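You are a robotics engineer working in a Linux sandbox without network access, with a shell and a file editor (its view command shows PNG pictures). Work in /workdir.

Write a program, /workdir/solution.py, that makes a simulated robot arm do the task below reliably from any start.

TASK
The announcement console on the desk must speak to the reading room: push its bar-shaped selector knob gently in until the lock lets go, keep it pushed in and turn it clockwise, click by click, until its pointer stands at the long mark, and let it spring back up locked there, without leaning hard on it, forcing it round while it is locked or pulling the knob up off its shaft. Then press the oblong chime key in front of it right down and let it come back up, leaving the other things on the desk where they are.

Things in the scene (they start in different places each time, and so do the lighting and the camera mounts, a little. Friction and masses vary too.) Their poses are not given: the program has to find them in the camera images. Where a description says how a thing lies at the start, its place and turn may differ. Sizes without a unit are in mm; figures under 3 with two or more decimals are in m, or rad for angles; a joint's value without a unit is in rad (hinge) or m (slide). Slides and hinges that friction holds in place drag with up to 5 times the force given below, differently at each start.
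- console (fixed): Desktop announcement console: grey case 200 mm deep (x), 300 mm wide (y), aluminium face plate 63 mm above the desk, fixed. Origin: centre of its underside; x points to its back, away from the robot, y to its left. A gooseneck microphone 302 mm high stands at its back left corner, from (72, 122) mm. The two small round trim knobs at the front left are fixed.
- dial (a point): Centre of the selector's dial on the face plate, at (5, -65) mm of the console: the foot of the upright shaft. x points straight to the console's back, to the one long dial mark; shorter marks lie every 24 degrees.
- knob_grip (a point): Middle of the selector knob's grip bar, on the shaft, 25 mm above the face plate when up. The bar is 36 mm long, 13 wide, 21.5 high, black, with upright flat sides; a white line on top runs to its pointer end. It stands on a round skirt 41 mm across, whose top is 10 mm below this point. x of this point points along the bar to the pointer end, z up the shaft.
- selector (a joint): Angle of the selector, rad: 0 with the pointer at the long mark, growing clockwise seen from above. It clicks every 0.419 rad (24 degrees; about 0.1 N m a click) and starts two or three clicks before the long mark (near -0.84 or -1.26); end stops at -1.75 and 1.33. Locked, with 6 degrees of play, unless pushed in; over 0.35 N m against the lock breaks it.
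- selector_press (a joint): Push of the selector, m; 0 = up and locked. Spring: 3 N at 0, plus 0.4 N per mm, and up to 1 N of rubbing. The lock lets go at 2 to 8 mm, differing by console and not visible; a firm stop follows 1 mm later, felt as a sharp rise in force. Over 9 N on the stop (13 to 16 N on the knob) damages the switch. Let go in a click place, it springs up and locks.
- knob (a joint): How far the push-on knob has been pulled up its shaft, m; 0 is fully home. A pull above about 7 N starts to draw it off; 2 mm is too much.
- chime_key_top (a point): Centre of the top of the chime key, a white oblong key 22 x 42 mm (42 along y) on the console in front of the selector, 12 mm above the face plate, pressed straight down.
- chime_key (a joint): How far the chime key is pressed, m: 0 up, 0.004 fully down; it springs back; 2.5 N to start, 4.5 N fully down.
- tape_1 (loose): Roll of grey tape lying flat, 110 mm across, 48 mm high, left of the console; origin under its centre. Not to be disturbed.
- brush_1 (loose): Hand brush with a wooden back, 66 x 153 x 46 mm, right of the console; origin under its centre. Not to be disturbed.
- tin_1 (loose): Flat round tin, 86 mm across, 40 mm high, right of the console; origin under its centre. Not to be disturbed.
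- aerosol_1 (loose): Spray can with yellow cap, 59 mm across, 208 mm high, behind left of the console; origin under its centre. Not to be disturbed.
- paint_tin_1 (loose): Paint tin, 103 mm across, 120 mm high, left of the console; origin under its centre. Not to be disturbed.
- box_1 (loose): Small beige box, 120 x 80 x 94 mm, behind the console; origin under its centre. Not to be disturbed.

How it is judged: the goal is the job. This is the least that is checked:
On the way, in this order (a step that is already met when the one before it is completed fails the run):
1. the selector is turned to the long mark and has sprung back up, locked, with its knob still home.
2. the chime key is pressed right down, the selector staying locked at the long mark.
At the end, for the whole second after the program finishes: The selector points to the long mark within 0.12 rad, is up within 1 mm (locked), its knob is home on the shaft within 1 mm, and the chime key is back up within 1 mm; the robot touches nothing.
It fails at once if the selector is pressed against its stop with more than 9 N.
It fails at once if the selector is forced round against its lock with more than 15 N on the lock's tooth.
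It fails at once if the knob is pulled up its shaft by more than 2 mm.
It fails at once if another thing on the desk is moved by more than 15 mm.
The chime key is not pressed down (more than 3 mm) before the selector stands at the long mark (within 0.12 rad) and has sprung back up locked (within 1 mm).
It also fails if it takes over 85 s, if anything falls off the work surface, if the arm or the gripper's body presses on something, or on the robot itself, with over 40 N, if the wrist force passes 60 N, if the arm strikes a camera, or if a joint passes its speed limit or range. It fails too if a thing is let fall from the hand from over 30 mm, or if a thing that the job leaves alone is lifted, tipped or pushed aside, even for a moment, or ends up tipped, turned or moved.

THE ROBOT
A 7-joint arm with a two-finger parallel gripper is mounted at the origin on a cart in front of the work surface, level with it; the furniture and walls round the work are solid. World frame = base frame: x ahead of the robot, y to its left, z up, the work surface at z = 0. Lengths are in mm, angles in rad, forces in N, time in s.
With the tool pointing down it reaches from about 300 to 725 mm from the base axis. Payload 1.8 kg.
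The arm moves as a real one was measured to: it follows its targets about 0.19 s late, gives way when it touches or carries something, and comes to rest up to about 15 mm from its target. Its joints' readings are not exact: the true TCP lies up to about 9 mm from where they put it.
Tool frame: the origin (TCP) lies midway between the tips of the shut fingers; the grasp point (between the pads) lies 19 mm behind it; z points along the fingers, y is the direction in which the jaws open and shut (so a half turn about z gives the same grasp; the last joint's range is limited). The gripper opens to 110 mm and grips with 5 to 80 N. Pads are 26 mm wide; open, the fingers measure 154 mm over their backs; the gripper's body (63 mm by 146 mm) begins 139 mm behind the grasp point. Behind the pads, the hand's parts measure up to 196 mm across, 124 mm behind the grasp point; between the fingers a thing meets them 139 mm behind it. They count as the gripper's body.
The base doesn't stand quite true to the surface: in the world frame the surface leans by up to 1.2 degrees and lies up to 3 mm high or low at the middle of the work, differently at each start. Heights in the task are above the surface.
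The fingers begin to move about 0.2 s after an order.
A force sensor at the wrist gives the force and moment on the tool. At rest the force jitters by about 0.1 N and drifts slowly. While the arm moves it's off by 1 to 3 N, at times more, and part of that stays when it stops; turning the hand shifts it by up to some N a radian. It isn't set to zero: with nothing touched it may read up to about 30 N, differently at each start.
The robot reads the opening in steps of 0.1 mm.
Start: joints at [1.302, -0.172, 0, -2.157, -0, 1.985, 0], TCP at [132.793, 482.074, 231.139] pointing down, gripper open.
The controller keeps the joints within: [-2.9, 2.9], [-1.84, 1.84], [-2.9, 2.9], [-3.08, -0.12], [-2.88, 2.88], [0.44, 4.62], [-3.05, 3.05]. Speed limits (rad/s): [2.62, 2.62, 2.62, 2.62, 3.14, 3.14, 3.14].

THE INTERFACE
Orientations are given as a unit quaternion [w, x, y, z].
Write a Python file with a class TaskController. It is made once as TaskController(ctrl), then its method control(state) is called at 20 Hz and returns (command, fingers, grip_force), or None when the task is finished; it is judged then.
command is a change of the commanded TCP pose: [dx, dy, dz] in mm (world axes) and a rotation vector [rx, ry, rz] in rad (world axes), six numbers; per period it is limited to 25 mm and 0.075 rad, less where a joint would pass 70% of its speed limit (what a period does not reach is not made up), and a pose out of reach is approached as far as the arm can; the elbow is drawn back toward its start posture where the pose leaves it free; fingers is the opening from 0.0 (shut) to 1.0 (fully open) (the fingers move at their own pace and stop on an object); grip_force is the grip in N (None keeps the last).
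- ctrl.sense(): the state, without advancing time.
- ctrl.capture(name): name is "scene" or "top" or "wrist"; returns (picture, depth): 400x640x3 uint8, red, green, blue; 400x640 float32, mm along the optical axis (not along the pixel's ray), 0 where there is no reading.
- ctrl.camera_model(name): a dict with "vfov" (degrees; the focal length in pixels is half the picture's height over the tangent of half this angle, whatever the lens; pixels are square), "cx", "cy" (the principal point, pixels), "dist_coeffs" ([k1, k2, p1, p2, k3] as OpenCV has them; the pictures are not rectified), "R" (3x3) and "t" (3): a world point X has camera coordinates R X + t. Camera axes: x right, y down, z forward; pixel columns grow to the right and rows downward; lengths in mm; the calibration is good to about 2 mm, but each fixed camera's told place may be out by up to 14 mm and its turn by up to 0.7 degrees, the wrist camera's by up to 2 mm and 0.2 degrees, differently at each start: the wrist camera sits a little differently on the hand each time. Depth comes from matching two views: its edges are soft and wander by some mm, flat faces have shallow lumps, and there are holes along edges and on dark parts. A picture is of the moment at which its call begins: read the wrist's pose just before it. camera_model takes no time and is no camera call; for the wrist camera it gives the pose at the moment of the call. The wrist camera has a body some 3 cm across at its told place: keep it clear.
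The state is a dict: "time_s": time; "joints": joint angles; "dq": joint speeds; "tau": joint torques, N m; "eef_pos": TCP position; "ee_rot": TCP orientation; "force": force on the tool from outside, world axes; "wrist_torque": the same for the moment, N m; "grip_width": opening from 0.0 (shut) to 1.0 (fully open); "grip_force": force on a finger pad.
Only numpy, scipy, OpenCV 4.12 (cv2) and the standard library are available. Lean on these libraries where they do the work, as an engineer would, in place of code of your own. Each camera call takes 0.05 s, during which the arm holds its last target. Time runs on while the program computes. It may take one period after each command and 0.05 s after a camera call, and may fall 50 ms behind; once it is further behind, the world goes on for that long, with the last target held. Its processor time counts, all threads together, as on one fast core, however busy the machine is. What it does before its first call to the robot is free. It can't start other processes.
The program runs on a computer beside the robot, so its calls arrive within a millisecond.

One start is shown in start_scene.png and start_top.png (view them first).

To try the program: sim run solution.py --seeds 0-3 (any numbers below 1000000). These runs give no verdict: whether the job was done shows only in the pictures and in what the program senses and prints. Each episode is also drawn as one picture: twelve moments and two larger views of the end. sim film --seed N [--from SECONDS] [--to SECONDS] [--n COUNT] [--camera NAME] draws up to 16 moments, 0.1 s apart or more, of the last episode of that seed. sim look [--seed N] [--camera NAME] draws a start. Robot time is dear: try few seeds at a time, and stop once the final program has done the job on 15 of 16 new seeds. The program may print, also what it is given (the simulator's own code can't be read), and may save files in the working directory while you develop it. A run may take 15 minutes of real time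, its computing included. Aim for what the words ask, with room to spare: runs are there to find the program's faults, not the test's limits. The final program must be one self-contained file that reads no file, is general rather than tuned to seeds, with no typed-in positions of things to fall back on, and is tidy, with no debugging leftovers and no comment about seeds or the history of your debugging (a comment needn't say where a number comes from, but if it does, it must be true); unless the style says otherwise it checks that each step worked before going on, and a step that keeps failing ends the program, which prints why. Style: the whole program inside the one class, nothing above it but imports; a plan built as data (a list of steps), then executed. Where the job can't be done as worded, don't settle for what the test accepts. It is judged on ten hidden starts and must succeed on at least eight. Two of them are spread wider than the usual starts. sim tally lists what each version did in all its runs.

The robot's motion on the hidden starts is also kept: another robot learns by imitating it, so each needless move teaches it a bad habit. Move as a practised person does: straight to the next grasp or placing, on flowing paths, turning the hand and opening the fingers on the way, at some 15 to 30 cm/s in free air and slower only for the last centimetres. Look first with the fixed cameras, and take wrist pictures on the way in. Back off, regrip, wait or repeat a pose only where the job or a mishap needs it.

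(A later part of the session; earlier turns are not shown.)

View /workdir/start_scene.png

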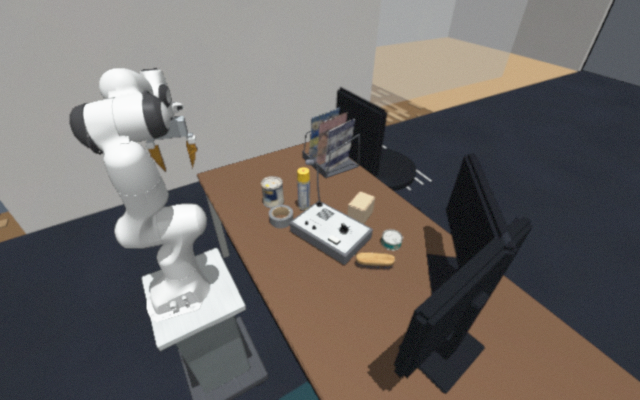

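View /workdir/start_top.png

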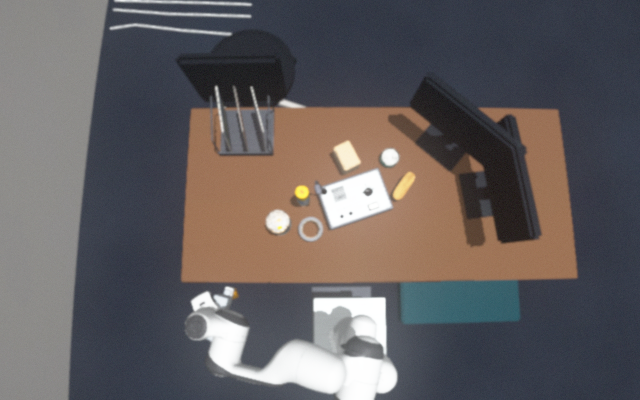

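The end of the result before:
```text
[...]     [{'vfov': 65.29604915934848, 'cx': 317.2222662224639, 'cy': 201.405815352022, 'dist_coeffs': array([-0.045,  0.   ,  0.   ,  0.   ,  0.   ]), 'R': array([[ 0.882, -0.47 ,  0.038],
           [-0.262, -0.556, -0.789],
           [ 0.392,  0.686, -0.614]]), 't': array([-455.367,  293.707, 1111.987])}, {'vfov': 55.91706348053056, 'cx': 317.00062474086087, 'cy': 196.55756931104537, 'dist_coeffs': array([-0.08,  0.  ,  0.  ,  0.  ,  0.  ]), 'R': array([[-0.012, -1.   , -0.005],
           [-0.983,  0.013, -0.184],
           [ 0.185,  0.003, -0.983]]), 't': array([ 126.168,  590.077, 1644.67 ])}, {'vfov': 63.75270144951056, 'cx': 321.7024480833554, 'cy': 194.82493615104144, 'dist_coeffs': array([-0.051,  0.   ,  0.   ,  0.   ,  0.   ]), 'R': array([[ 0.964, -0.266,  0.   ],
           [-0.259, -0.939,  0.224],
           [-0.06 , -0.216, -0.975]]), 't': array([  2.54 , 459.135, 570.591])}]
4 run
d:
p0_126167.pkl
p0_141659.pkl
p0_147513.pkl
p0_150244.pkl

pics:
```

```bash
cd /workdir; cat > v0.py <<'E'
import numpy as np, pickle, glob, cv2
from scipy.spatial.transform import Rotation as Ro
np.set_printoptions(precision=3,suppress=True)
def cloud(m,d):
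    f=200/np.tan(np.radians(m['vfov'])/2);K=np.array([[f,0,m['cx']],[0,f,m['cy']],[0,0,1]])
    u,v=np.meshgrid(np.arange(640.),np.arange(400.))
    r=cv2.undistortPoints(np.stack([u,v],-1).reshape(-1,1,2),K,m['dist_coeffs']).reshape(400,640,2)
    P=np.dstack([r,np.ones((400,640))])*d[...,None]
    return (P-m['t'])@m['R']
if __name__=='__main__':
  rows=[]
  for f in sorted(glob.glob('d/p0*')):
    o=pickle.load(open(f,'rb'));row=[]
    for n in('top','scene'):
        m,im,d=o[n];W=cloud(m,d); print(n,-m['R'].T@m['t'])
        z=cv2.applyColorMap(np.clip((W[...,2]+20)*255/150,0,255).astype('u1'),cv2.COLORMAP_TURBO);z[d==0]=0
        for a in(im[...,::-1],z): row.append(cv2.resize(a[130:290,260:440],None,fx=2.5,fy=2.5,interpolation=cv2.INTER_CUBIC))
    rows.append(np.hstack(row))
    m=o['wrist'][0];R=Ro.from_quat(o['st']['ee_rot'],scalar_first=True).as_matrix()
    print(R.T@(-m['R'].T@m['t']-o['st']['eef_pos']),R.T@m['R'].T,R)
  cv2.imwrite('a.png',np.vstack(rows));cv2.imwrite('b.png',o['wrist'][1][...,::-1])
E
python3 v0.py
```

View /workdir/a.png

View /workdir/b.png

```text
top [ 277.957  114.232 1725.903]
scene [  42.796 -812.961  931.344]
[  75.199   -2.79  -221.014] [[ 0.    -0.974 -0.226]
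 [ 1.     0.     0.   ]
 [-0.    -0.226  0.974]] [[ 0.266  0.964  0.   ]
 [ 0.964 -0.266  0.002]
 [ 0.002 -0.    -1.   ]]
top [ 315.423  124.033 1716.979]
scene [  56.865 -837.659  936.646]
[  75.204   -2.788 -221.011] [[ 0.    -0.974 -0.226]
 [ 1.     0.     0.   ]
 [-0.    -0.226  0.974]] [[ 0.266  0.964  0.   ]
 [ 0.964 -0.266  0.002]
 [ 0.002 -0.    -1.   ]]
top [ 332.952  137.342 1707.752]
scene [  91.807 -805.419  948.834]
[  75.201   -2.79  -221.02 ] [[ 0.    -0.974 -0.226]
 [ 1.     0.     0.   ]
 [-0.    -0.226  0.974]] [[ 0.266  0.964  0.   ]
 [ 0.964 -0.266  0.002]
 [ 0.002 -0.    -1.   ]]
top [ 291.87    99.975 1739.245]
scene [  46.006 -834.033  929.346]
[  75.196   -2.779 -221.012] [[ 0.    -0.974 -0.226]
 [ 1.     0.     0.   ]
 [-0.    -0.226  0.974]] [[ 0.266  0.964  0.   ]
 [ 0.964 -0.266  0.002]
 [ 0.002 -0.    -1.   ]]
```

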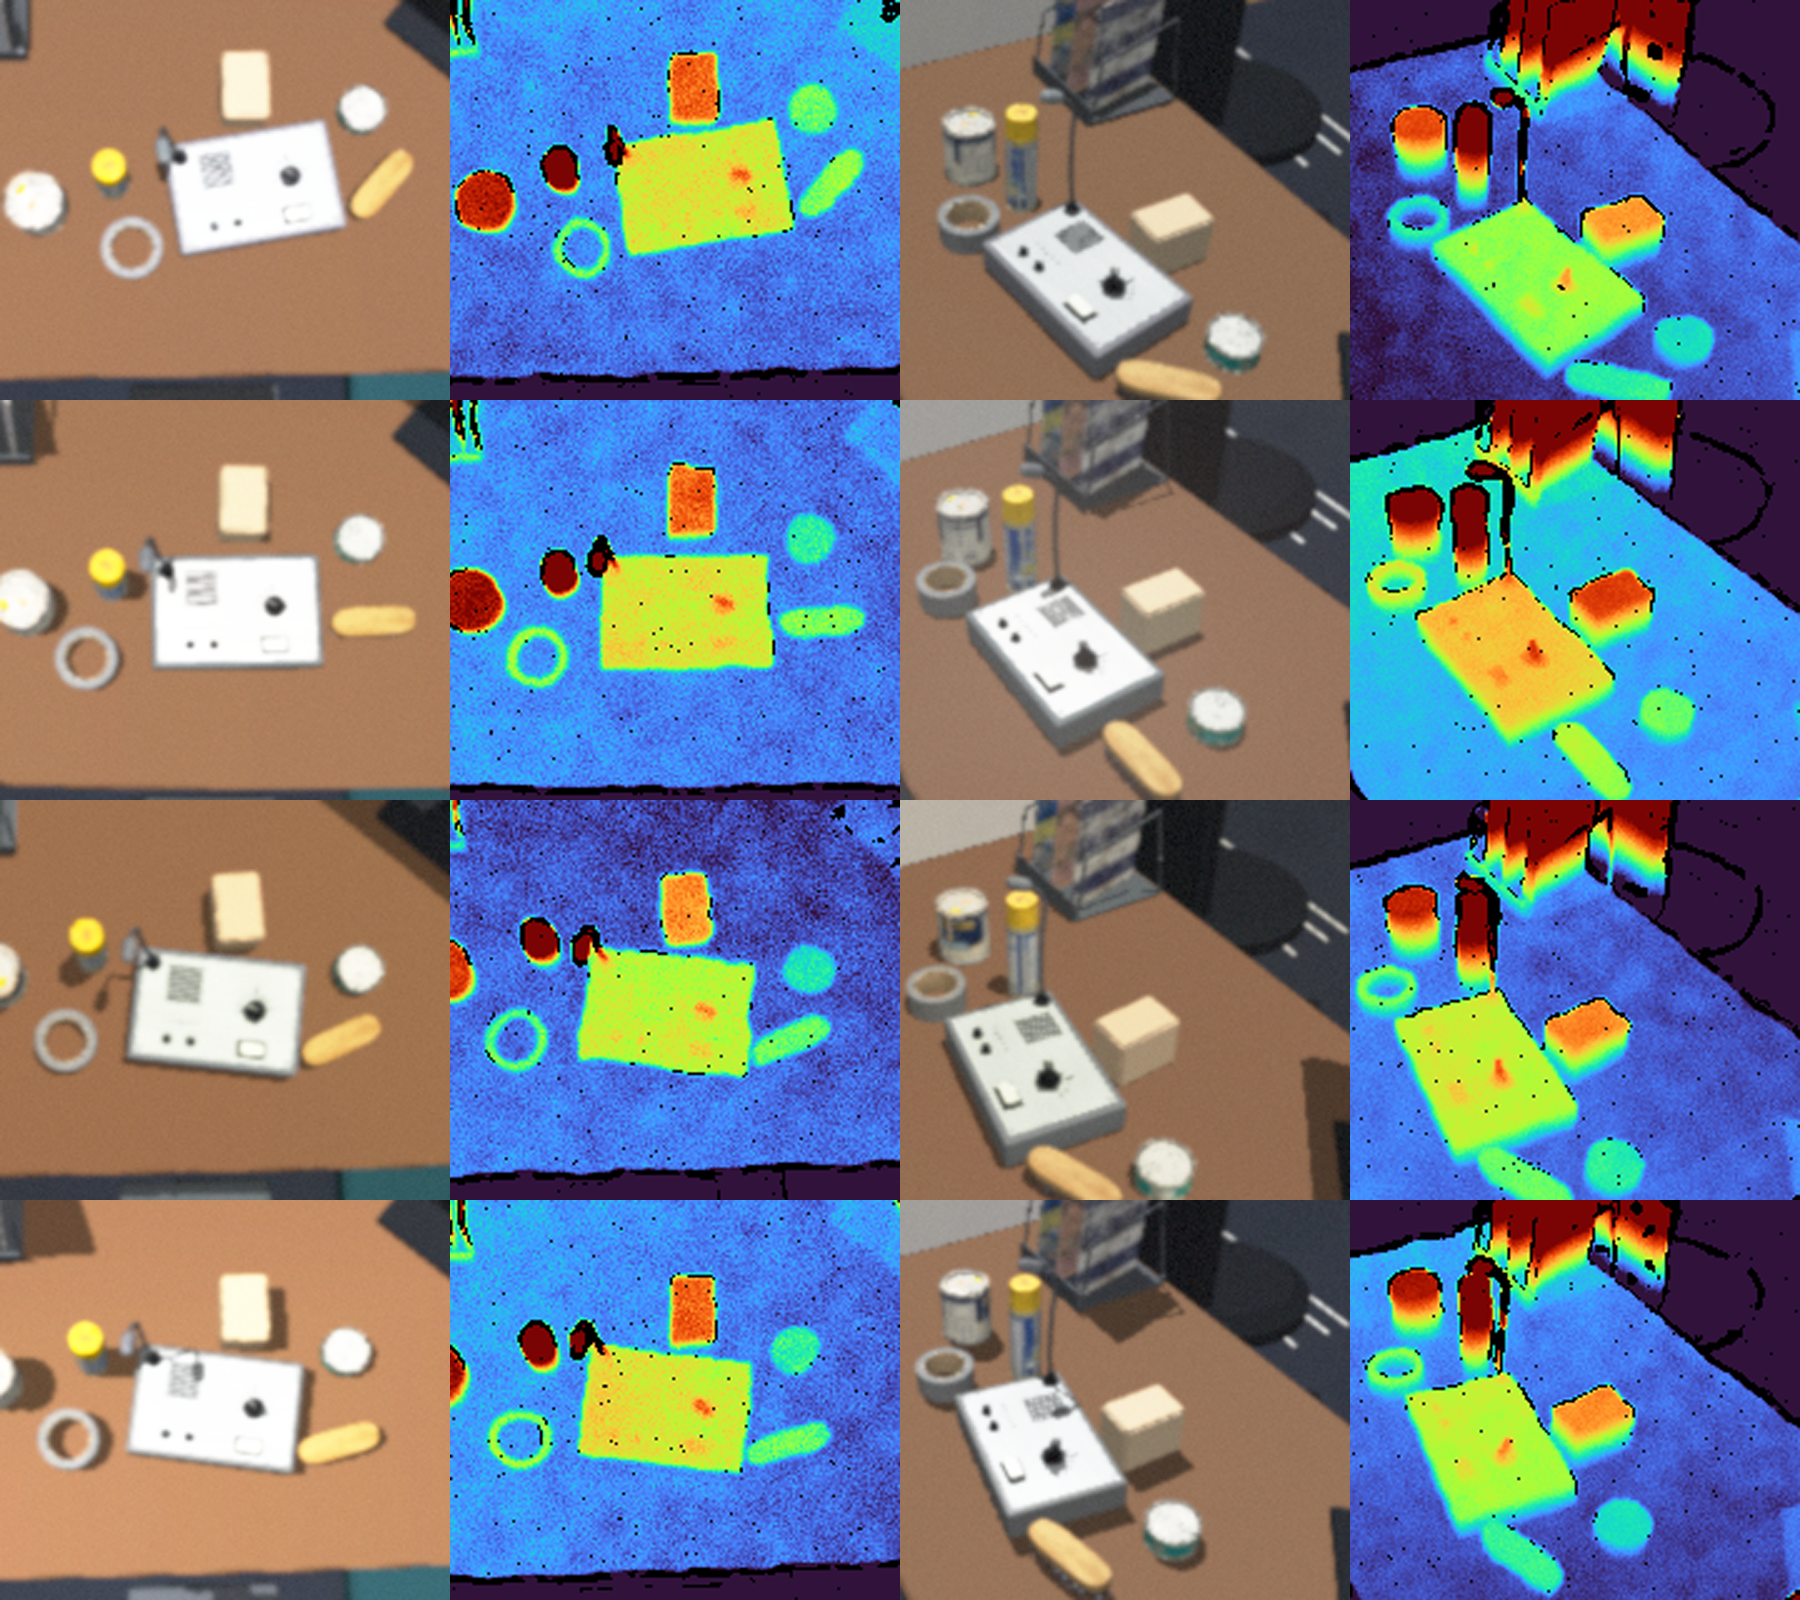

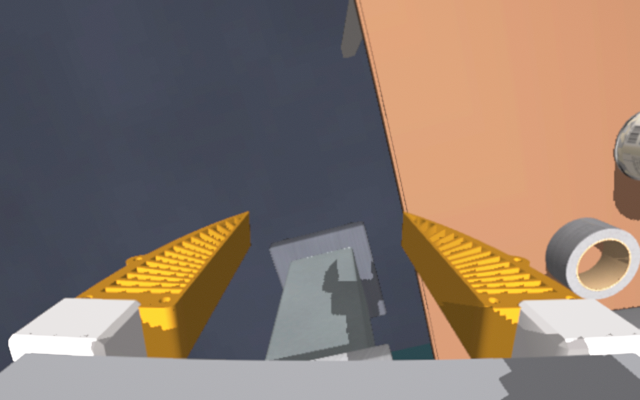

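```bash
cd /workdir; cat > v1.py <<'E'
from v0 import *
from scipy import ndimage as ni
for f in sorted(glob.glob('d/p0*')):
    o=pickle.load(open(f,'rb'))
    m,im,d=o['top'];W=cloud(m,d)
    r=np.hypot(W[...,0],W[...,1]); area=(d>0)&(W[...,0]>280)&(r<950)
    P=W[area&(abs(W[...,2])<35)][::5]
    k=abs(P[:,2]-np.median(P[:,2]))<15
    for i in range(3):
        A=np.c_[P[:,:2],np.ones(len(P))];c=np.linalg.lstsq(A[k],P[k,2])[0];k=abs(A@c-P[:,2])<8
    h=W[...,2]-W[...,:2]@c[:2]-c[2]
    M=ni.binary_opening(ni.binary_fill_holes(area&(abs(h-63)<12)),iterations=2)
    l,n=ni.label(M);M=l==1+np.argmax(np.bincount(l.ravel())[1:])
    rc=cv2.minAreaRect(W[M][:,:2].astype('f4'));print(c,rc,np.median(h[M]))
    a=np.radians((rc[2]+45)%90-45);R=np.array([[np.cos(a),-np.sin(a)],[np.sin(a),np.cos(a)]])
    for n in('top','scene'):
        m,im,d=o[n];W=cloud(m,d);L=(W[...,:2]-rc[0])@R
        k=(d>0)&(W[...,2]>240)&(abs(L).max(-1)<220);print(n,L[k].min(0),L[k].max(0),W[k][:,2].max())
E
python3 v1.py
cat > probe1.py <<'E'
import numpy as np, pickle, cv2
from scipy import ndimage as ni
from scipy.spatial.transform import Rotation as Ro
def cloud(m,d):
    f=200/np.tan(np.radians(m['vfov'])/2);K=np.array([[f,0,m['cx']],[0,f,m['cy']],[0,0,1]])
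    u,v=np.meshgrid(np.arange(640.),np.arange(400.))
    r=cv2.undistortPoints(np.stack([u,v],-1).reshape(-1,1,2),K,m['dist_coeffs']).reshape(400,640,2)
    P=np.dstack([r,np.ones((400,640))])*d[...,None]
    return (P-m['t'])@m['R']
class TaskController:
    def __init__(s, ctrl):
        s.c=ctrl;s.g=s.run();s.log=[];s.pics=[]
    def control(s, st):
        s.st=st
        return next(s.g,None)
    def go(s,p,T,f,via=None):
        p0=s.cmd.copy();n=int(T*20);p=np.array(p,float)
        if via is None: via=(p0+p)/2
        for i in range(n):
            u=(i+1)/n;u=u*u*(3-2*u);q=(1-u)**2*p0+2*u*(1-u)*via+u*u*p;d=q-s.cmd;s.cmd=q
            s.log.append((s.st,q))
            yield [d[0],d[1],d[2],0,0,d[3]],f,20
    def pic(s):
        st=s.c.sense();m=s.c.camera_model('wrist');s.pics.append((st,m)+tuple(s.c.capture('wrist')))
    def run(s):
        m=s.c.camera_model('top');im,d=s.c.capture('top');W=cloud(m,d)
        r=np.hypot(W[...,0],W[...,1]); area=(d>0)&(W[...,0]>280)&(r<950)
        P=W[area&(abs(W[...,2])<35)][::5]
        k=abs(P[:,2]-np.median(P[:,2]))<15
        for i in range(3):
            A=np.c_[P[:,:2],np.ones(len(P))];c=np.linalg.lstsq(A[k],P[k,2])[0];k=abs(A@c-P[:,2])<8
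        h=W[...,2]-W[...,:2]@c[:2]-c[2]
        M=ni.binary_opening(ni.binary_fill_holes(area&(abs(h-63)<12)),iterations=2)
        l,n=ni.label(M);M=(l==1+np.argmax(np.bincount(l.ravel())[1:]))&(d>0)
        rc=cv2.minAreaRect(W[M][:,:2].astype('f4'))
        a=np.radians((rc[2]+45)%90-45);R=np.array([[np.cos(a),-np.sin(a)],[np.sin(a),np.cos(a)]])
        k=rc[0]+R@[5,-65]
        s.cmd=np.r_[s.st['eef_pos'],1.302]
        yield from s.go([*k,170,a+1.05],3.5,.4,np.r_[rc[0]+R@[-200,-30],250,a+1.05])
        s.pic()
        yield from s.go(s.cmd,1,.4);s.pic()
        yield from s.go([*k,125,a+1.05],1,.4)
        yield from s.go(s.cmd,1,.4);s.pic()
        for dd in ([0,0,-5,0],[0,0,5,0],[5,0,0,0],[0,5,0,0]):
            yield from s.go(s.cmd+dd,1,.4)
            yield from s.go(s.cmd,.5,.4)
        yield from s.go(s.cmd-[0,0,0,1.05],2.5,0.0)
        yield from s.go(s.cmd,1,0.0);s.pic()
        pickle.dump(dict(log=s.log,pics=s.pics,con=(rc[0],a)),open('d/p1_%d.pkl'%int(abs(m['t'][0]*1000)),'wb'))
E

```

```bash
cd /workdir; sed -i 's/W\[M\]/W[M\&(d>0)]/' v1.py; python3 v1.py; sim run probe1.py --seeds 0-2; ls pics
```

```text
[ 0.017 -0.003 -4.906] ((510.9691162109375, -19.43707275390625), (267.0118103027344, 466.21063232421875), 30.358049392700195) 62.74654388262803
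top [93.81  39.795] [139.509  66.538] 301.4067841623686
scene [98.119 58.597] [148.311  88.915] 286.40597225689197
[-0.002  0.011  6.026] ((475.6080627441406, -24.331817626953125), (315.216064453125, 302.1996154785156), 0.9862294793128967) 62.517746365282356
top [ 95.54  143.913] [123.616 159.672] 307.1130019196107
scene [ 85.587 134.529] [134.811 176.4  ] 315.86204316435754
[-0.019  0.007  7.622] ((457.78521728515625, 12.848007202148438), (294.7757568359375, 271.91259765625), 84.61958312988281) 62.91289595035597
top [ 82.074 147.781] [117.553 161.751] 299.28248285348315
scene [ 95.734 120.809] [138.241 168.883] 298.6812553913248
[0.008 0.016 0.603] ((452.78497314453125, 10.837432861328125), (294.06732177734375, 341.1240539550781), 83.0138931274414) 62.86054534884089
top [114.434 147.836] [155.275 165.905] 308.3985313834247
scene [100.049 145.898] [137.488 204.227] 298.9223592871068
```

```text
[ 0.017 -0.003 -4.906] ((553.415283203125, -74.90634155273438), (197.7596893310547, 296.1273498535156), 7.9029011726379395) 62.74654388262803
top [ 27.825 148.941] [ 79.315 160.711] 301.4067841623686
scene [ 29.493 156.794] [ 71.545 199.601] 286.40597225689197
[-0.002  0.011  6.026] ((534.2435913085938, -24.03216552734375), (197.9520263671875, 300.7803649902344), 0.9862295985221863) 62.517746365282356
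top [ 36.908 144.623] [ 64.984 160.382] 307.1130019196107
scene [ 26.955 135.239] [ 76.179 177.11 ] 315.86204316435754
[-0.019  0.007  7.622] ((491.9928283691406, 8.331390380859375), (294.6685485839844, 201.56393432617188), 83.0298080444336) 62.91289595035597
top [ 43.347 150.534] [ 78.725 165.088] 299.28248285348315
scene [ 57.497 124.195] [ 99.431 172.325] 298.6812553913248
[0.008 0.016 0.603] ((526.1228637695312, 1.4617767333984375), (291.70794677734375, 197.87939453125), 81.04610443115234) 62.86054534884089
top [ 35.075 150.244] [ 75.979 168.608] 308.3985313834247
scene [ 20.452 147.451] [ 57.337 206.253] 298.9223592871068
seed 0: ran (17.55 s)
  peaks (forces smoothed over 0.04 s; joint_speed as a share of its limit): {'wrist_N': 1.04, 'joint_speed': 0.25}
seed 1: ran (17.55 s)
  peaks (forces smoothed over 0.04 s; joint_speed as a share of its limit): {'wrist_N': 0.91, 'joint_speed': 0.24}
seed 2: ran (17.55 s)
  peaks (forces smoothed over 0.04 s; joint_speed as a share of its limit): {'wrist_N': 0.94, 'joint_speed': 0.22}
seed 0 drawn, picture: /workdir/pics/film_7_0.png
seed 1 drawn, picture: /workdir/pics/film_7_1.png
seed 2 drawn, picture: /workdir/pics/film_7_2.png
3 run
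film_7_0.png
film_7_1.png
film_7_2.png
```

```bash
cd /workdir; cat > v2.py <<'E'
from v0 import *
rows=[]
for f in sorted(glob.glob('d/p1*')):
    o=pickle.load(open(f,'rb'))
    rows.append(np.vstack([p[2][...,::-1] for p in o['pics']]))
cv2.imwrite('a.png',np.hstack(rows))
for st,q in o['log'][::3]:
    R=Ro.from_quat(st['ee_rot'],scalar_first=True).as_matrix()
    print('%.2f'%st['time_s'],q,st['eef_pos']-q[:3],'%.3f'%(np.arctan2(R[1,0],R[0,0])-q[3]),R[:2,2],st['force'],st['wrist_torque'])
E
python3 v2.py; python3 -c "import matplotlib"
```

View /workdir/a.png

```text
0.00 [133.516 481.944 232.027   1.302] [-0.229  0.581 -0.022] -0.000 [0.    0.002] [ -0.43   -4.098 -16.071] [ 0.121  0.233 -0.064]
0.20 [136.849 473.534 232.335   1.294] [-3.517  8.983 -0.335] 0.007 [0.    0.002] [ -0.684  -4.178 -16.289] [ 0.122  0.239 -0.062]
0.35 [143.877 456.025 232.936   1.28 ] [-8.943 25.946 -0.988] 0.018 [-0.     0.002] [ -0.975  -3.935 -16.058] [ 0.18   0.272 -0.066]
0.50 [154.25  430.727 233.698   1.259] [-13.744  44.95   -2.742] 0.024 [-0.002 -0.   ] [ -0.905  -3.413 -16.159] [ 0.238  0.268 -0.072]
0.65 [167.623 399.074 234.462   1.232] [-17.645  60.105  -4.023] 0.026 [-0.007 -0.001] [ -1.296  -2.834 -16.142] [ 0.224  0.255 -0.062]
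0.80 [183.651 362.555 235.057   1.202] [-19.873  70.999  -3.497] 0.030 [-0.009  0.001] [ -0.97   -3.471 -15.201] [ 0.227  0.224 -0.061]
0.95 [201.988 322.659 235.309   1.169] [-21.452  76.544  -1.827] 0.033 [-0.009 -0.001] [ -0.699  -3.617 -15.733] [ 0.21   0.212 -0.051]
1.10 [222.287 280.821 235.058   1.135] [-22.974  78.615   0.14 ] 0.035 [-0.009 -0.003] [ -0.425  -4.099 -15.727] [ 0.186  0.209 -0.058]
1.25 [244.202 238.385 234.168   1.101] [-24.492  78.13    1.904] 0.035 [-0.01  -0.004] [ -0.713  -4.393 -16.504] [ 0.176  0.196 -0.057]
1.40 [267.381 196.562 232.532   1.068] [-25.981  75.69    3.474] 0.034 [-0.01  -0.002] [  0.087  -5.032 -17.043] [ 0.157  0.186 -0.062]
1.55 [291.47  156.404 230.079   1.037] [-27.478  71.868   4.931] 0.032 [-0.008  0.001] [ -0.265  -3.96  -16.576] [ 0.143  0.197 -0.058]
1.70 [316.111 118.786 226.785   1.009] [-28.83   67.201   6.337] 0.028 [-0.004  0.007] [ -0.338  -4.838 -16.412] [ 0.116  0.187 -0.07 ]
1.85 [340.943  84.387 222.667   0.983] [-31.463  60.691   7.685] 0.024 [-0.003  0.01 ] [  0.506  -4.041 -15.702] [ 0.194  0.014 -0.071]
2.00 [365.6    53.688 217.793   0.962] [-39.453  52.174   7.851] 0.021 [-0.009  0.01 ] [ -1.599  -4.093 -16.517] [ 0.059  0.214 -0.058]
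2.15 [389.712  26.972 212.277   0.944] [-44.589  46.765   9.502] 0.017 [-0.005  0.02 ] [ -1.058  -5.057 -16.313] [ 0.066  0.209 -0.061]
2.30 [412.906   4.333 206.275   0.929] [-45.286  42.488  11.661] 0.012 [0.002 0.027] [ -0.139  -4.62  -15.945] [ 0.1    0.218 -0.064]
2.45 [434.805 -14.31  199.988   0.918] [-43.198  35.283  12.87 ] 0.009 [0.009 0.021] [ -0.906  -4.667 -16.073] [ 0.107  0.203 -0.057]
2.60 [455.028 -29.187 193.651   0.91 ] [-40.396  26.479  13.153] 0.007 [0.013 0.008] [ -0.378  -4.83  -15.695] [ 0.094  0.191 -0.065]
2.75 [473.194 -40.647 187.526   0.905] [-37.882  20.821  13.019] 0.004 [0.011 0.004] [ -0.545  -4.031 -16.655] [ 0.117  0.196 -0.052]
2.90 [488.916 -49.121 181.896   0.902] [-34.583  16.323  12.467] 0.000 [0.008 0.002] [ -1.082  -4.082 -16.344] [ 0.133  0.201 -0.057]
3.05 [501.812 -55.075 177.053   0.9  ] [-30.379  12.243  11.18 ] -0.003 [ 0.005 -0.   ] [ -0.469  -5.07  -15.792] [ 0.169  0.184 -0.057]
3.20 [511.495 -58.959 173.283   0.899] [-25.355   7.676   8.974] -0.005 [ 0.002 -0.001] [ -0.717  -4.831 -15.875] [ 0.152  0.17  -0.064]
3.35 [517.584 -61.143 170.854   0.899] [-19.659   3.667   6.436] -0.007 [-0.002 -0.004] [  0.007  -5.045 -15.769] [ 0.15   0.168 -0.064]
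3.50 [519.697 -61.855 170.      0.899] [-13.109   0.929   3.511] -0.007 [-0.005 -0.007] [ -0.428  -4.609 -15.885] [ 0.177  0.152 -0.062]
3.70 [519.697 -61.855 170.      0.899] [-7.09  -1.251  0.427] -0.007 [-0.009 -0.011] [ -0.51   -4.611 -15.952] [ 0.195  0.152 -0.059]
3.85 [519.697 -61.855 170.      0.899] [-5.827 -1.729 -0.17 ] -0.007 [-0.01  -0.012] [ -0.723  -4.268 -15.743] [ 0.197  0.168 -0.055]
4.00 [519.697 -61.855 170.      0.899] [-5.593 -1.76   0.151] -0.007 [-0.009 -0.012] [ -0.69   -4.23  -15.718] [ 0.203  0.183 -0.052]
4.15 [519.697 -61.855 170.      0.899] [-5.509 -1.846  0.494] -0.007 [-0.009 -0.012] [ -0.739  -4.341 -15.84 ] [ 0.198  0.176 -0.059]
4.30 [519.697 -61.855 170.      0.899] [-5.45  -1.92   0.787] -0.007 [-0.008 -0.012] [ -0.533  -4.597 -15.821] [ 0.195  0.18  -0.064]
4.45 [519.697 -61.855 170.      0.899] [-5.43  -1.934  0.905] -0.007 [-0.008 -0.012] [ -0.521  -4.396 -15.713] [ 0.198  0.182 -0.054]
4.60 [519.697 -61.855 169.674   0.899] [-5.44  -1.964  1.227] -0.007 [-0.008 -0.012] [ -0.498  -4.387 -15.705] [ 0.208  0.188 -0.05 ]
4.80 [519.697 -61.855 165.32    0.899] [-5.514 -2.075  5.447] -0.008 [-0.008 -0.013] [ -0.487  -4.348 -15.689] [ 0.198  0.179 -0.055]
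4.95 [519.697 -61.855 157.321   0.899] [-5.447 -2.104 12.469] -0.008 [-0.009 -0.013] [ -0.803  -4.273 -15.748] [ 0.21   0.204 -0.061]
5.10 [519.697 -61.855 147.5     0.899] [-3.647 -2.432 18.598] -0.008 [-0.009 -0.013] [ -0.335  -4.712 -16.027] [ 0.213  0.188 -0.059]
5.25 [519.697 -61.855 137.679   0.899] [-1.55  -2.816 20.522] -0.008 [-0.008 -0.014] [ -0.33   -4.237 -15.651] [ 0.206  0.18  -0.05 ]
5.40 [519.697 -61.855 129.68    0.899] [-0.997 -2.992 17.641] -0.007 [-0.01  -0.015] [ -0.745  -3.94  -15.947] [ 0.209  0.169 -0.051]
5.55 [519.697 -61.855 125.326   0.899] [-1.202 -3.069 11.705] -0.007 [-0.012 -0.015] [ -0.889  -4.478 -16.18 ] [ 0.211  0.176 -0.06 ]
5.70 [519.697 -61.855 125.      0.899] [-1.5   -3.179  4.85 ] -0.007 [-0.014 -0.016] [ -0.367  -4.499 -16.051] [ 0.207  0.167 -0.057]
5.85 [519.697 -61.855 125.      0.899] [-1.677 -3.271  2.13 ] -0.007 [-0.015 -0.016] [ -0.688  -4.73  -16.035] [ 0.213  0.165 -0.057]
6.00 [519.697 -61.855 125.      0.899] [-1.518 -3.306  2.073] -0.007 [-0.015 -0.016] [ -0.591  -4.413 -15.801] [ 0.214  0.173 -0.059]
6.15 [519.697 -61.855 125.      0.899] [-1.463 -3.338  2.073] -0.007 [-0.015 -0.015] [ -0.634  -4.292 -15.758] [ 0.203  0.166 -0.051]
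6.30 [519.697 -61.855 125.      0.899] [-1.473 -3.32   2.065] -0.007 [-0.015 -0.015] [ -0.448  -4.469 -15.977] [ 0.213  0.175 -0.043]
6.45 [519.697 -61.855 125.      0.899] [-1.47  -3.277  2.06 ] -0.007 [-0.015 -0.015] [ -0.679  -4.499 -15.665] [ 0.208  0.166 -0.042]
6.60 [519.697 -61.855 125.      0.899] [-1.457 -3.269  2.045] -0.007 [-0.015 -0.015] [ -0.85   -4.613 -15.887] [ 0.214  0.167 -0.066]
6.80 [519.697 -61.855 124.696   0.899] [-1.457 -3.259  2.34 ] -0.007 [-0.015 -0.015] [ -0.544  -4.457 -15.97 ] [ 0.206  0.172 -0.057]
6.95 [519.697 -61.855 123.92    0.899] [-1.428 -3.271  3.115] -0.008 [-0.014 -0.015] [ -0.549  -4.461 -16.006] [ 0.208  0.172 -0.065]
7.10 [519.697 -61.855 122.874   0.899] [-1.302 -3.243  4.185] -0.007 [-0.014 -0.015] [ -0.798  -4.454 -15.875] [ 0.216  0.171 -0.045]
7.25 [519.697 -61.855 121.76    0.899] [-1.158 -3.247  5.166] -0.007 [-0.013 -0.015] [ -0.897  -4.469 -15.929] [ 0.215  0.17  -0.051]
7.40 [519.697 -61.855 120.781   0.899] [-1.204 -3.227  5.364] -0.007 [-0.013 -0.015] [ -0.809  -4.372 -15.761] [ 0.202  0.163 -0.064]
7.55 [519.697 -61.855 120.14    0.899] [-1.273 -3.235  4.855] -0.007 [-0.013 -0.015] [ -0.625  -4.44  -15.808] [ 0.208  0.178 -0.061]
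7.70 [519.697 -61.855 120.      0.899] [-1.314 -3.24   3.974] -0.007 [-0.013 -0.015] [ -0.617  -4.217 -16.118] [ 0.205  0.167 -0.06 ]
7.85 [519.697 -61.855 120.      0.899] [-1.328 -3.242  3.436] -0.007 [-0.014 -0.015] [ -0.711  -4.375 -16.089] [ 0.212  0.172 -0.051]
8.00 [519.697 -61.855 120.      0.899] [-1.315 -3.222  3.366] -0.007 [-0.014 -0.015] [ -0.474  -4.512 -16.027] [ 0.205  0.166 -0.051]
8.15 [519.697 -61.855 120.      0.899] [-1.291 -3.235  3.369] -0.007 [-0.014 -0.015] [ -0.392  -4.355 -15.963] [ 0.204  0.169 -0.061]
8.30 [519.697 -61.855 120.304   0.899] [-1.287 -3.209  3.058] -0.007 [-0.014 -0.015] [ -0.648  -4.323 -15.844] [ 0.205  0.181 -0.05 ]
8.45 [519.697 -61.855 121.08    0.899] [-1.299 -3.183  2.275] -0.007 [-0.014 -0.015] [ -0.606  -4.454 -16.042] [ 0.215  0.168 -0.051]
8.60 [519.697 -61.855 122.126   0.899] [-1.291 -3.18   1.226] -0.007 [-0.014 -0.015] [ -0.603  -4.521 -15.952] [ 0.216  0.17  -0.064]
8.75 [519.697 -61.855 123.24    0.899] [-1.299 -3.154  0.101] -0.007 [-0.014 -0.014] [ -0.722  -4.43  -16.027] [ 0.214  0.17  -0.06 ]
8.90 [519.697 -61.855 124.219   0.899] [-1.29  -3.143 -0.866] -0.007 [-0.014 -0.014] [ -0.503  -4.388 -16.216] [ 0.215  0.174 -0.054]
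9.05 [519.697 -61.855 124.86    0.899] [-1.285 -3.14  -1.515] -0.007 [-0.014 -0.014] [ -0.453  -4.578 -16.03 ] [ 0.206  0.175 -0.057]
9.20 [519.697 -61.855 125.      0.899] [-1.297 -3.122 -1.67 ] -0.007 [-0.014 -0.014] [ -0.651  -4.363 -15.985] [ 0.208  0.172 -0.064]
9.35 [519.697 -61.855 125.      0.899] [-1.297 -3.117 -1.668] -0.007 [-0.014 -0.014] [ -0.484  -4.376 -16.108] [ 0.214  0.163 -0.052]
9.50 [519.697 -61.855 125.      0.899] [-1.29  -3.098 -1.669] -0.007 [-0.014 -0.014] [ -0.431  -4.342 -16.089] [ 0.207  0.17  -0.058]
9.65 [519.697 -61.855 125.      0.899] [-1.288 -3.095 -1.664] -0.007 [-0.014 -0.014] [ -0.642  -4.517 -16.02 ] [ 0.202  0.164 -0.059]
9.80 [520.001 -61.855 125.      0.899] [-1.593 -3.071 -1.673] -0.007 [-0.014 -0.014] [ -0.454  -4.53  -15.939] [ 0.217  0.175 -0.06 ]
9.95 [520.777 -61.855 125.      0.899] [-2.384 -3.07  -1.683] -0.007 [-0.014 -0.014] [ -0.638  -4.322 -16.095] [ 0.201  0.176 -0.053]
10.10 [521.823 -61.855 125.      0.899] [-3.418 -3.002 -1.686] -0.007 [-0.014 -0.014] [ -0.699  -4.386 -16.127] [ 0.215  0.18  -0.061]
10.25 [522.937 -61.855 125.      0.899] [-4.508 -2.885 -1.679] -0.007 [-0.014 -0.014] [ -0.606  -4.659 -16.191] [ 0.21   0.182 -0.063]
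10.40 [523.916 -61.855 125.      0.899] [-5.436 -2.766 -1.646] -0.007 [-0.014 -0.014] [ -0.763  -4.469 -16.16 ] [ 0.206  0.177 -0.071]
10.55 [524.557 -61.855 125.      0.899] [-5.613 -2.698 -1.272] -0.007 [-0.013 -0.014] [ -0.604  -4.338 -16.175] [ 0.218  0.177 -0.058]
10.70 [524.697 -61.855 125.      0.899] [-5.106 -2.661 -0.749] -0.006 [-0.012 -0.014] [ -0.257  -4.154 -16.016] [ 0.217  0.176 -0.053]
10.85 [524.697 -61.855 125.      0.899] [-4.722 -2.66  -0.429] -0.006 [-0.011 -0.014] [ -0.488  -4.582 -16.024] [ 0.205  0.172 -0.06 ]
11.00 [524.697 -61.855 125.      0.899] [-4.684 -2.664 -0.395] -0.006 [-0.011 -0.014] [ -0.481  -4.418 -16.072] [ 0.212  0.191 -0.056]
11.15 [524.697 -61.855 125.      0.899] [-4.669 -2.664 -0.379] -0.006 [-0.011 -0.014] [ -0.487  -4.63  -16.399] [ 0.209  0.183 -0.051]
11.30 [524.697 -61.551 125.      0.899] [-4.671 -2.975 -0.386] -0.006 [-0.011 -0.014] [ -0.624  -4.492 -16.041] [ 0.214  0.181 -0.058]
11.45 [524.697 -60.775 125.      0.899] [-4.662 -3.65  -0.391] -0.006 [-0.011 -0.014] [ -0.611  -4.728 -16.215] [ 0.212  0.182 -0.056]
11.60 [524.697 -59.729 125.      0.899] [-4.607 -4.281 -0.388] -0.005 [-0.011 -0.014] [ -0.725  -4.55  -16.066] [ 0.21   0.178 -0.058]
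11.75 [524.697 -58.615 125.      0.899] [-4.509 -4.55  -0.383] -0.004 [-0.011 -0.014] [ -0.362  -4.53  -15.946] [ 0.209  0.173 -0.055]
11.90 [524.697 -57.636 125.      0.899] [-4.382 -4.481 -0.38 ] -0.002 [-0.011 -0.014] [ -0.577  -4.589 -15.765] [ 0.211  0.175 -0.053]
12.05 [524.697 -56.995 125.      0.899] [-4.255 -4.063 -0.39 ] -0.000 [-0.011 -0.014] [ -0.344  -4.625 -15.869] [ 0.215  0.183 -0.054]
12.20 [524.697 -56.855 125.      0.899] [-4.162 -3.399 -0.386] 0.001 [-0.01  -0.014] [ -0.565  -4.487 -15.957] [ 0.204  0.182 -0.053]
12.35 [524.697 -56.855 125.      0.899] [-4.117 -3.004 -0.394] 0.002 [-0.01  -0.013] [ -0.279  -4.597 -16.039] [ 0.207  0.181 -0.063]
12.50 [524.697 -56.855 125.      0.899] [-4.115 -3.014 -0.394] 0.002 [-0.01  -0.013] [ -0.471  -4.739 -16.224] [ 0.215  0.181 -0.055]
12.65 [524.697 -56.855 125.      0.899] [-4.133 -3.092 -0.394] 0.002 [-0.01  -0.013] [ -0.542  -4.599 -16.077] [ 0.212  0.177 -0.06 ]
12.80 [524.697 -56.855 125.      0.888] [-4.136 -3.102 -0.395] 0.012 [-0.01  -0.013] [ -0.329  -4.439 -16.145] [ 0.207  0.18  -0.055]
12.95 [524.697 -56.855 125.      0.858] [-4.137 -3.065 -0.393] 0.042 [-0.01  -0.013] [ -0.339  -4.723 -16.022] [ 0.204  0.176 -0.051]
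13.10 [524.697 -56.855 125.      0.809] [-4.163 -3.273 -0.395] 0.079 [-0.01  -0.011] [ -0.386  -4.428 -15.891] [ 0.2    0.175 -0.061]
13.25 [524.697 -56.855 125.      0.747] [-4.193 -3.596 -0.396] 0.107 [-0.01  -0.011] [ -0.772  -4.118 -15.68 ] [ 0.206  0.169 -0.055]
13.40 [524.697 -56.855 125.      0.672] [-4.18  -3.501 -0.391] 0.129 [-0.01  -0.011] [ -0.58   -4.712 -15.858] [ 0.234  0.159 -0.051]
13.55 [524.697 -56.855 125.      0.589] [-4.159 -3.357 -0.394] 0.146 [-0.01  -0.011] [ -0.819  -4.402 -16.191] [ 0.237  0.144 -0.045]
13.70 [524.697 -56.855 125.      0.499] [-4.17  -3.329 -0.409] 0.159 [-0.01  -0.011] [ -0.767  -4.943 -16.173] [ 0.252  0.129 -0.051]
13.85 [524.697 -56.855 125.      0.406] [-4.166 -3.303 -0.404] 0.167 [-0.01  -0.011] [ -0.724  -5.033 -16.102] [ 0.276  0.111 -0.034]
14.00 [524.697 -56.855 125.      0.311] [-4.162 -3.298 -0.402] 0.171 [-0.01  -0.011] [ -1.133  -4.95  -16.084] [ 0.271  0.082 -0.044]
14.15 [524.697 -56.855 125.      0.219] [-4.161 -3.29  -0.399] 0.170 [-0.01  -0.011] [ -0.493  -4.66  -15.856] [ 0.301  0.056 -0.033]
14.30 [524.697 -56.855 125.      0.131] [-4.166 -3.279 -0.409] 0.165 [-0.01  -0.011] [ -0.628  -4.174 -15.945] [ 0.295  0.033 -0.028]
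14.45 [524.697 -56.855 125.      0.05 ] [-4.165 -3.276 -0.405] 0.155 [-0.01  -0.011] [ -0.994  -4.606 -15.987] [ 0.302  0.005 -0.027]
14.60 [524.697 -56.855 125.     -0.021] [-4.154 -3.274 -0.401] 0.141 [-0.01  -0.011] [ -1.146  -4.37  -15.746] [ 0.307 -0.019 -0.013]
14.75 [524.697 -56.855 125.     -0.079] [-4.165 -3.263 -0.396] 0.122 [-0.01  -0.011] [ -0.919  -4.687 -15.825] [ 0.321 -0.046 -0.008]
14.90 [524.697 -56.855 125.     -0.121] [-4.161 -3.257 -0.401] 0.099 [-0.01  -0.011] [ -1.156  -4.559 -15.868] [ 0.319 -0.072 -0.013]
15.05 [524.697 -56.855 125.     -0.146] [-4.155 -3.241 -0.398] 0.072 [-0.01  -0.011] [ -1.255  -4.438 -15.901] [ 0.314 -0.079 -0.008]
15.20 [524.697 -56.855 125.     -0.151] [-4.159 -3.216 -0.401] 0.041 [-0.01  -0.011] [ -1.249  -4.273 -16.058] [ 0.309 -0.081 -0.012]
15.35 [524.697 -56.855 125.     -0.151] [-4.165 -3.242 -0.402] 0.024 [-0.01  -0.011] [ -1.491  -4.36  -16.11 ] [ 0.31  -0.102  0.004]
15.50 [524.697 -56.855 125.     -0.151] [-4.17  -3.286 -0.405] 0.020 [-0.01  -0.011] [ -1.29   -4.291 -15.711] [ 0.31  -0.105 -0.008]
15.65 [524.697 -56.855 125.     -0.151] [-4.181 -3.341 -0.414] 0.018 [-0.01  -0.011] [ -1.229  -4.327 -15.909] [ 0.311 -0.089 -0.005]
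15.80 [524.697 -56.855 125.     -0.151] [-4.175 -3.333 -0.405] 0.018 [-0.01  -0.011] [ -1.193  -4.397 -15.726] [ 0.317 -0.099 -0.01 ]
15.95 [524.697 -56.855 125.     -0.151] [-4.17  -3.326 -0.404] 0.018 [-0.01  -0.011] [ -1.294  -4.508 -15.897] [ 0.312 -0.099 -0.003]
16.10 [524.697 -56.855 125.     -0.151] [-4.17  -3.314 -0.401] 0.018 [-0.01  -0.011] [ -1.304  -4.416 -15.79 ] [ 0.304 -0.092 -0.004]
Traceback (most recent call last):
  File "<string>", line 1, in <module>
    import matplotlib
ModuleNotFoundError: No module named 'matplotlib'
```

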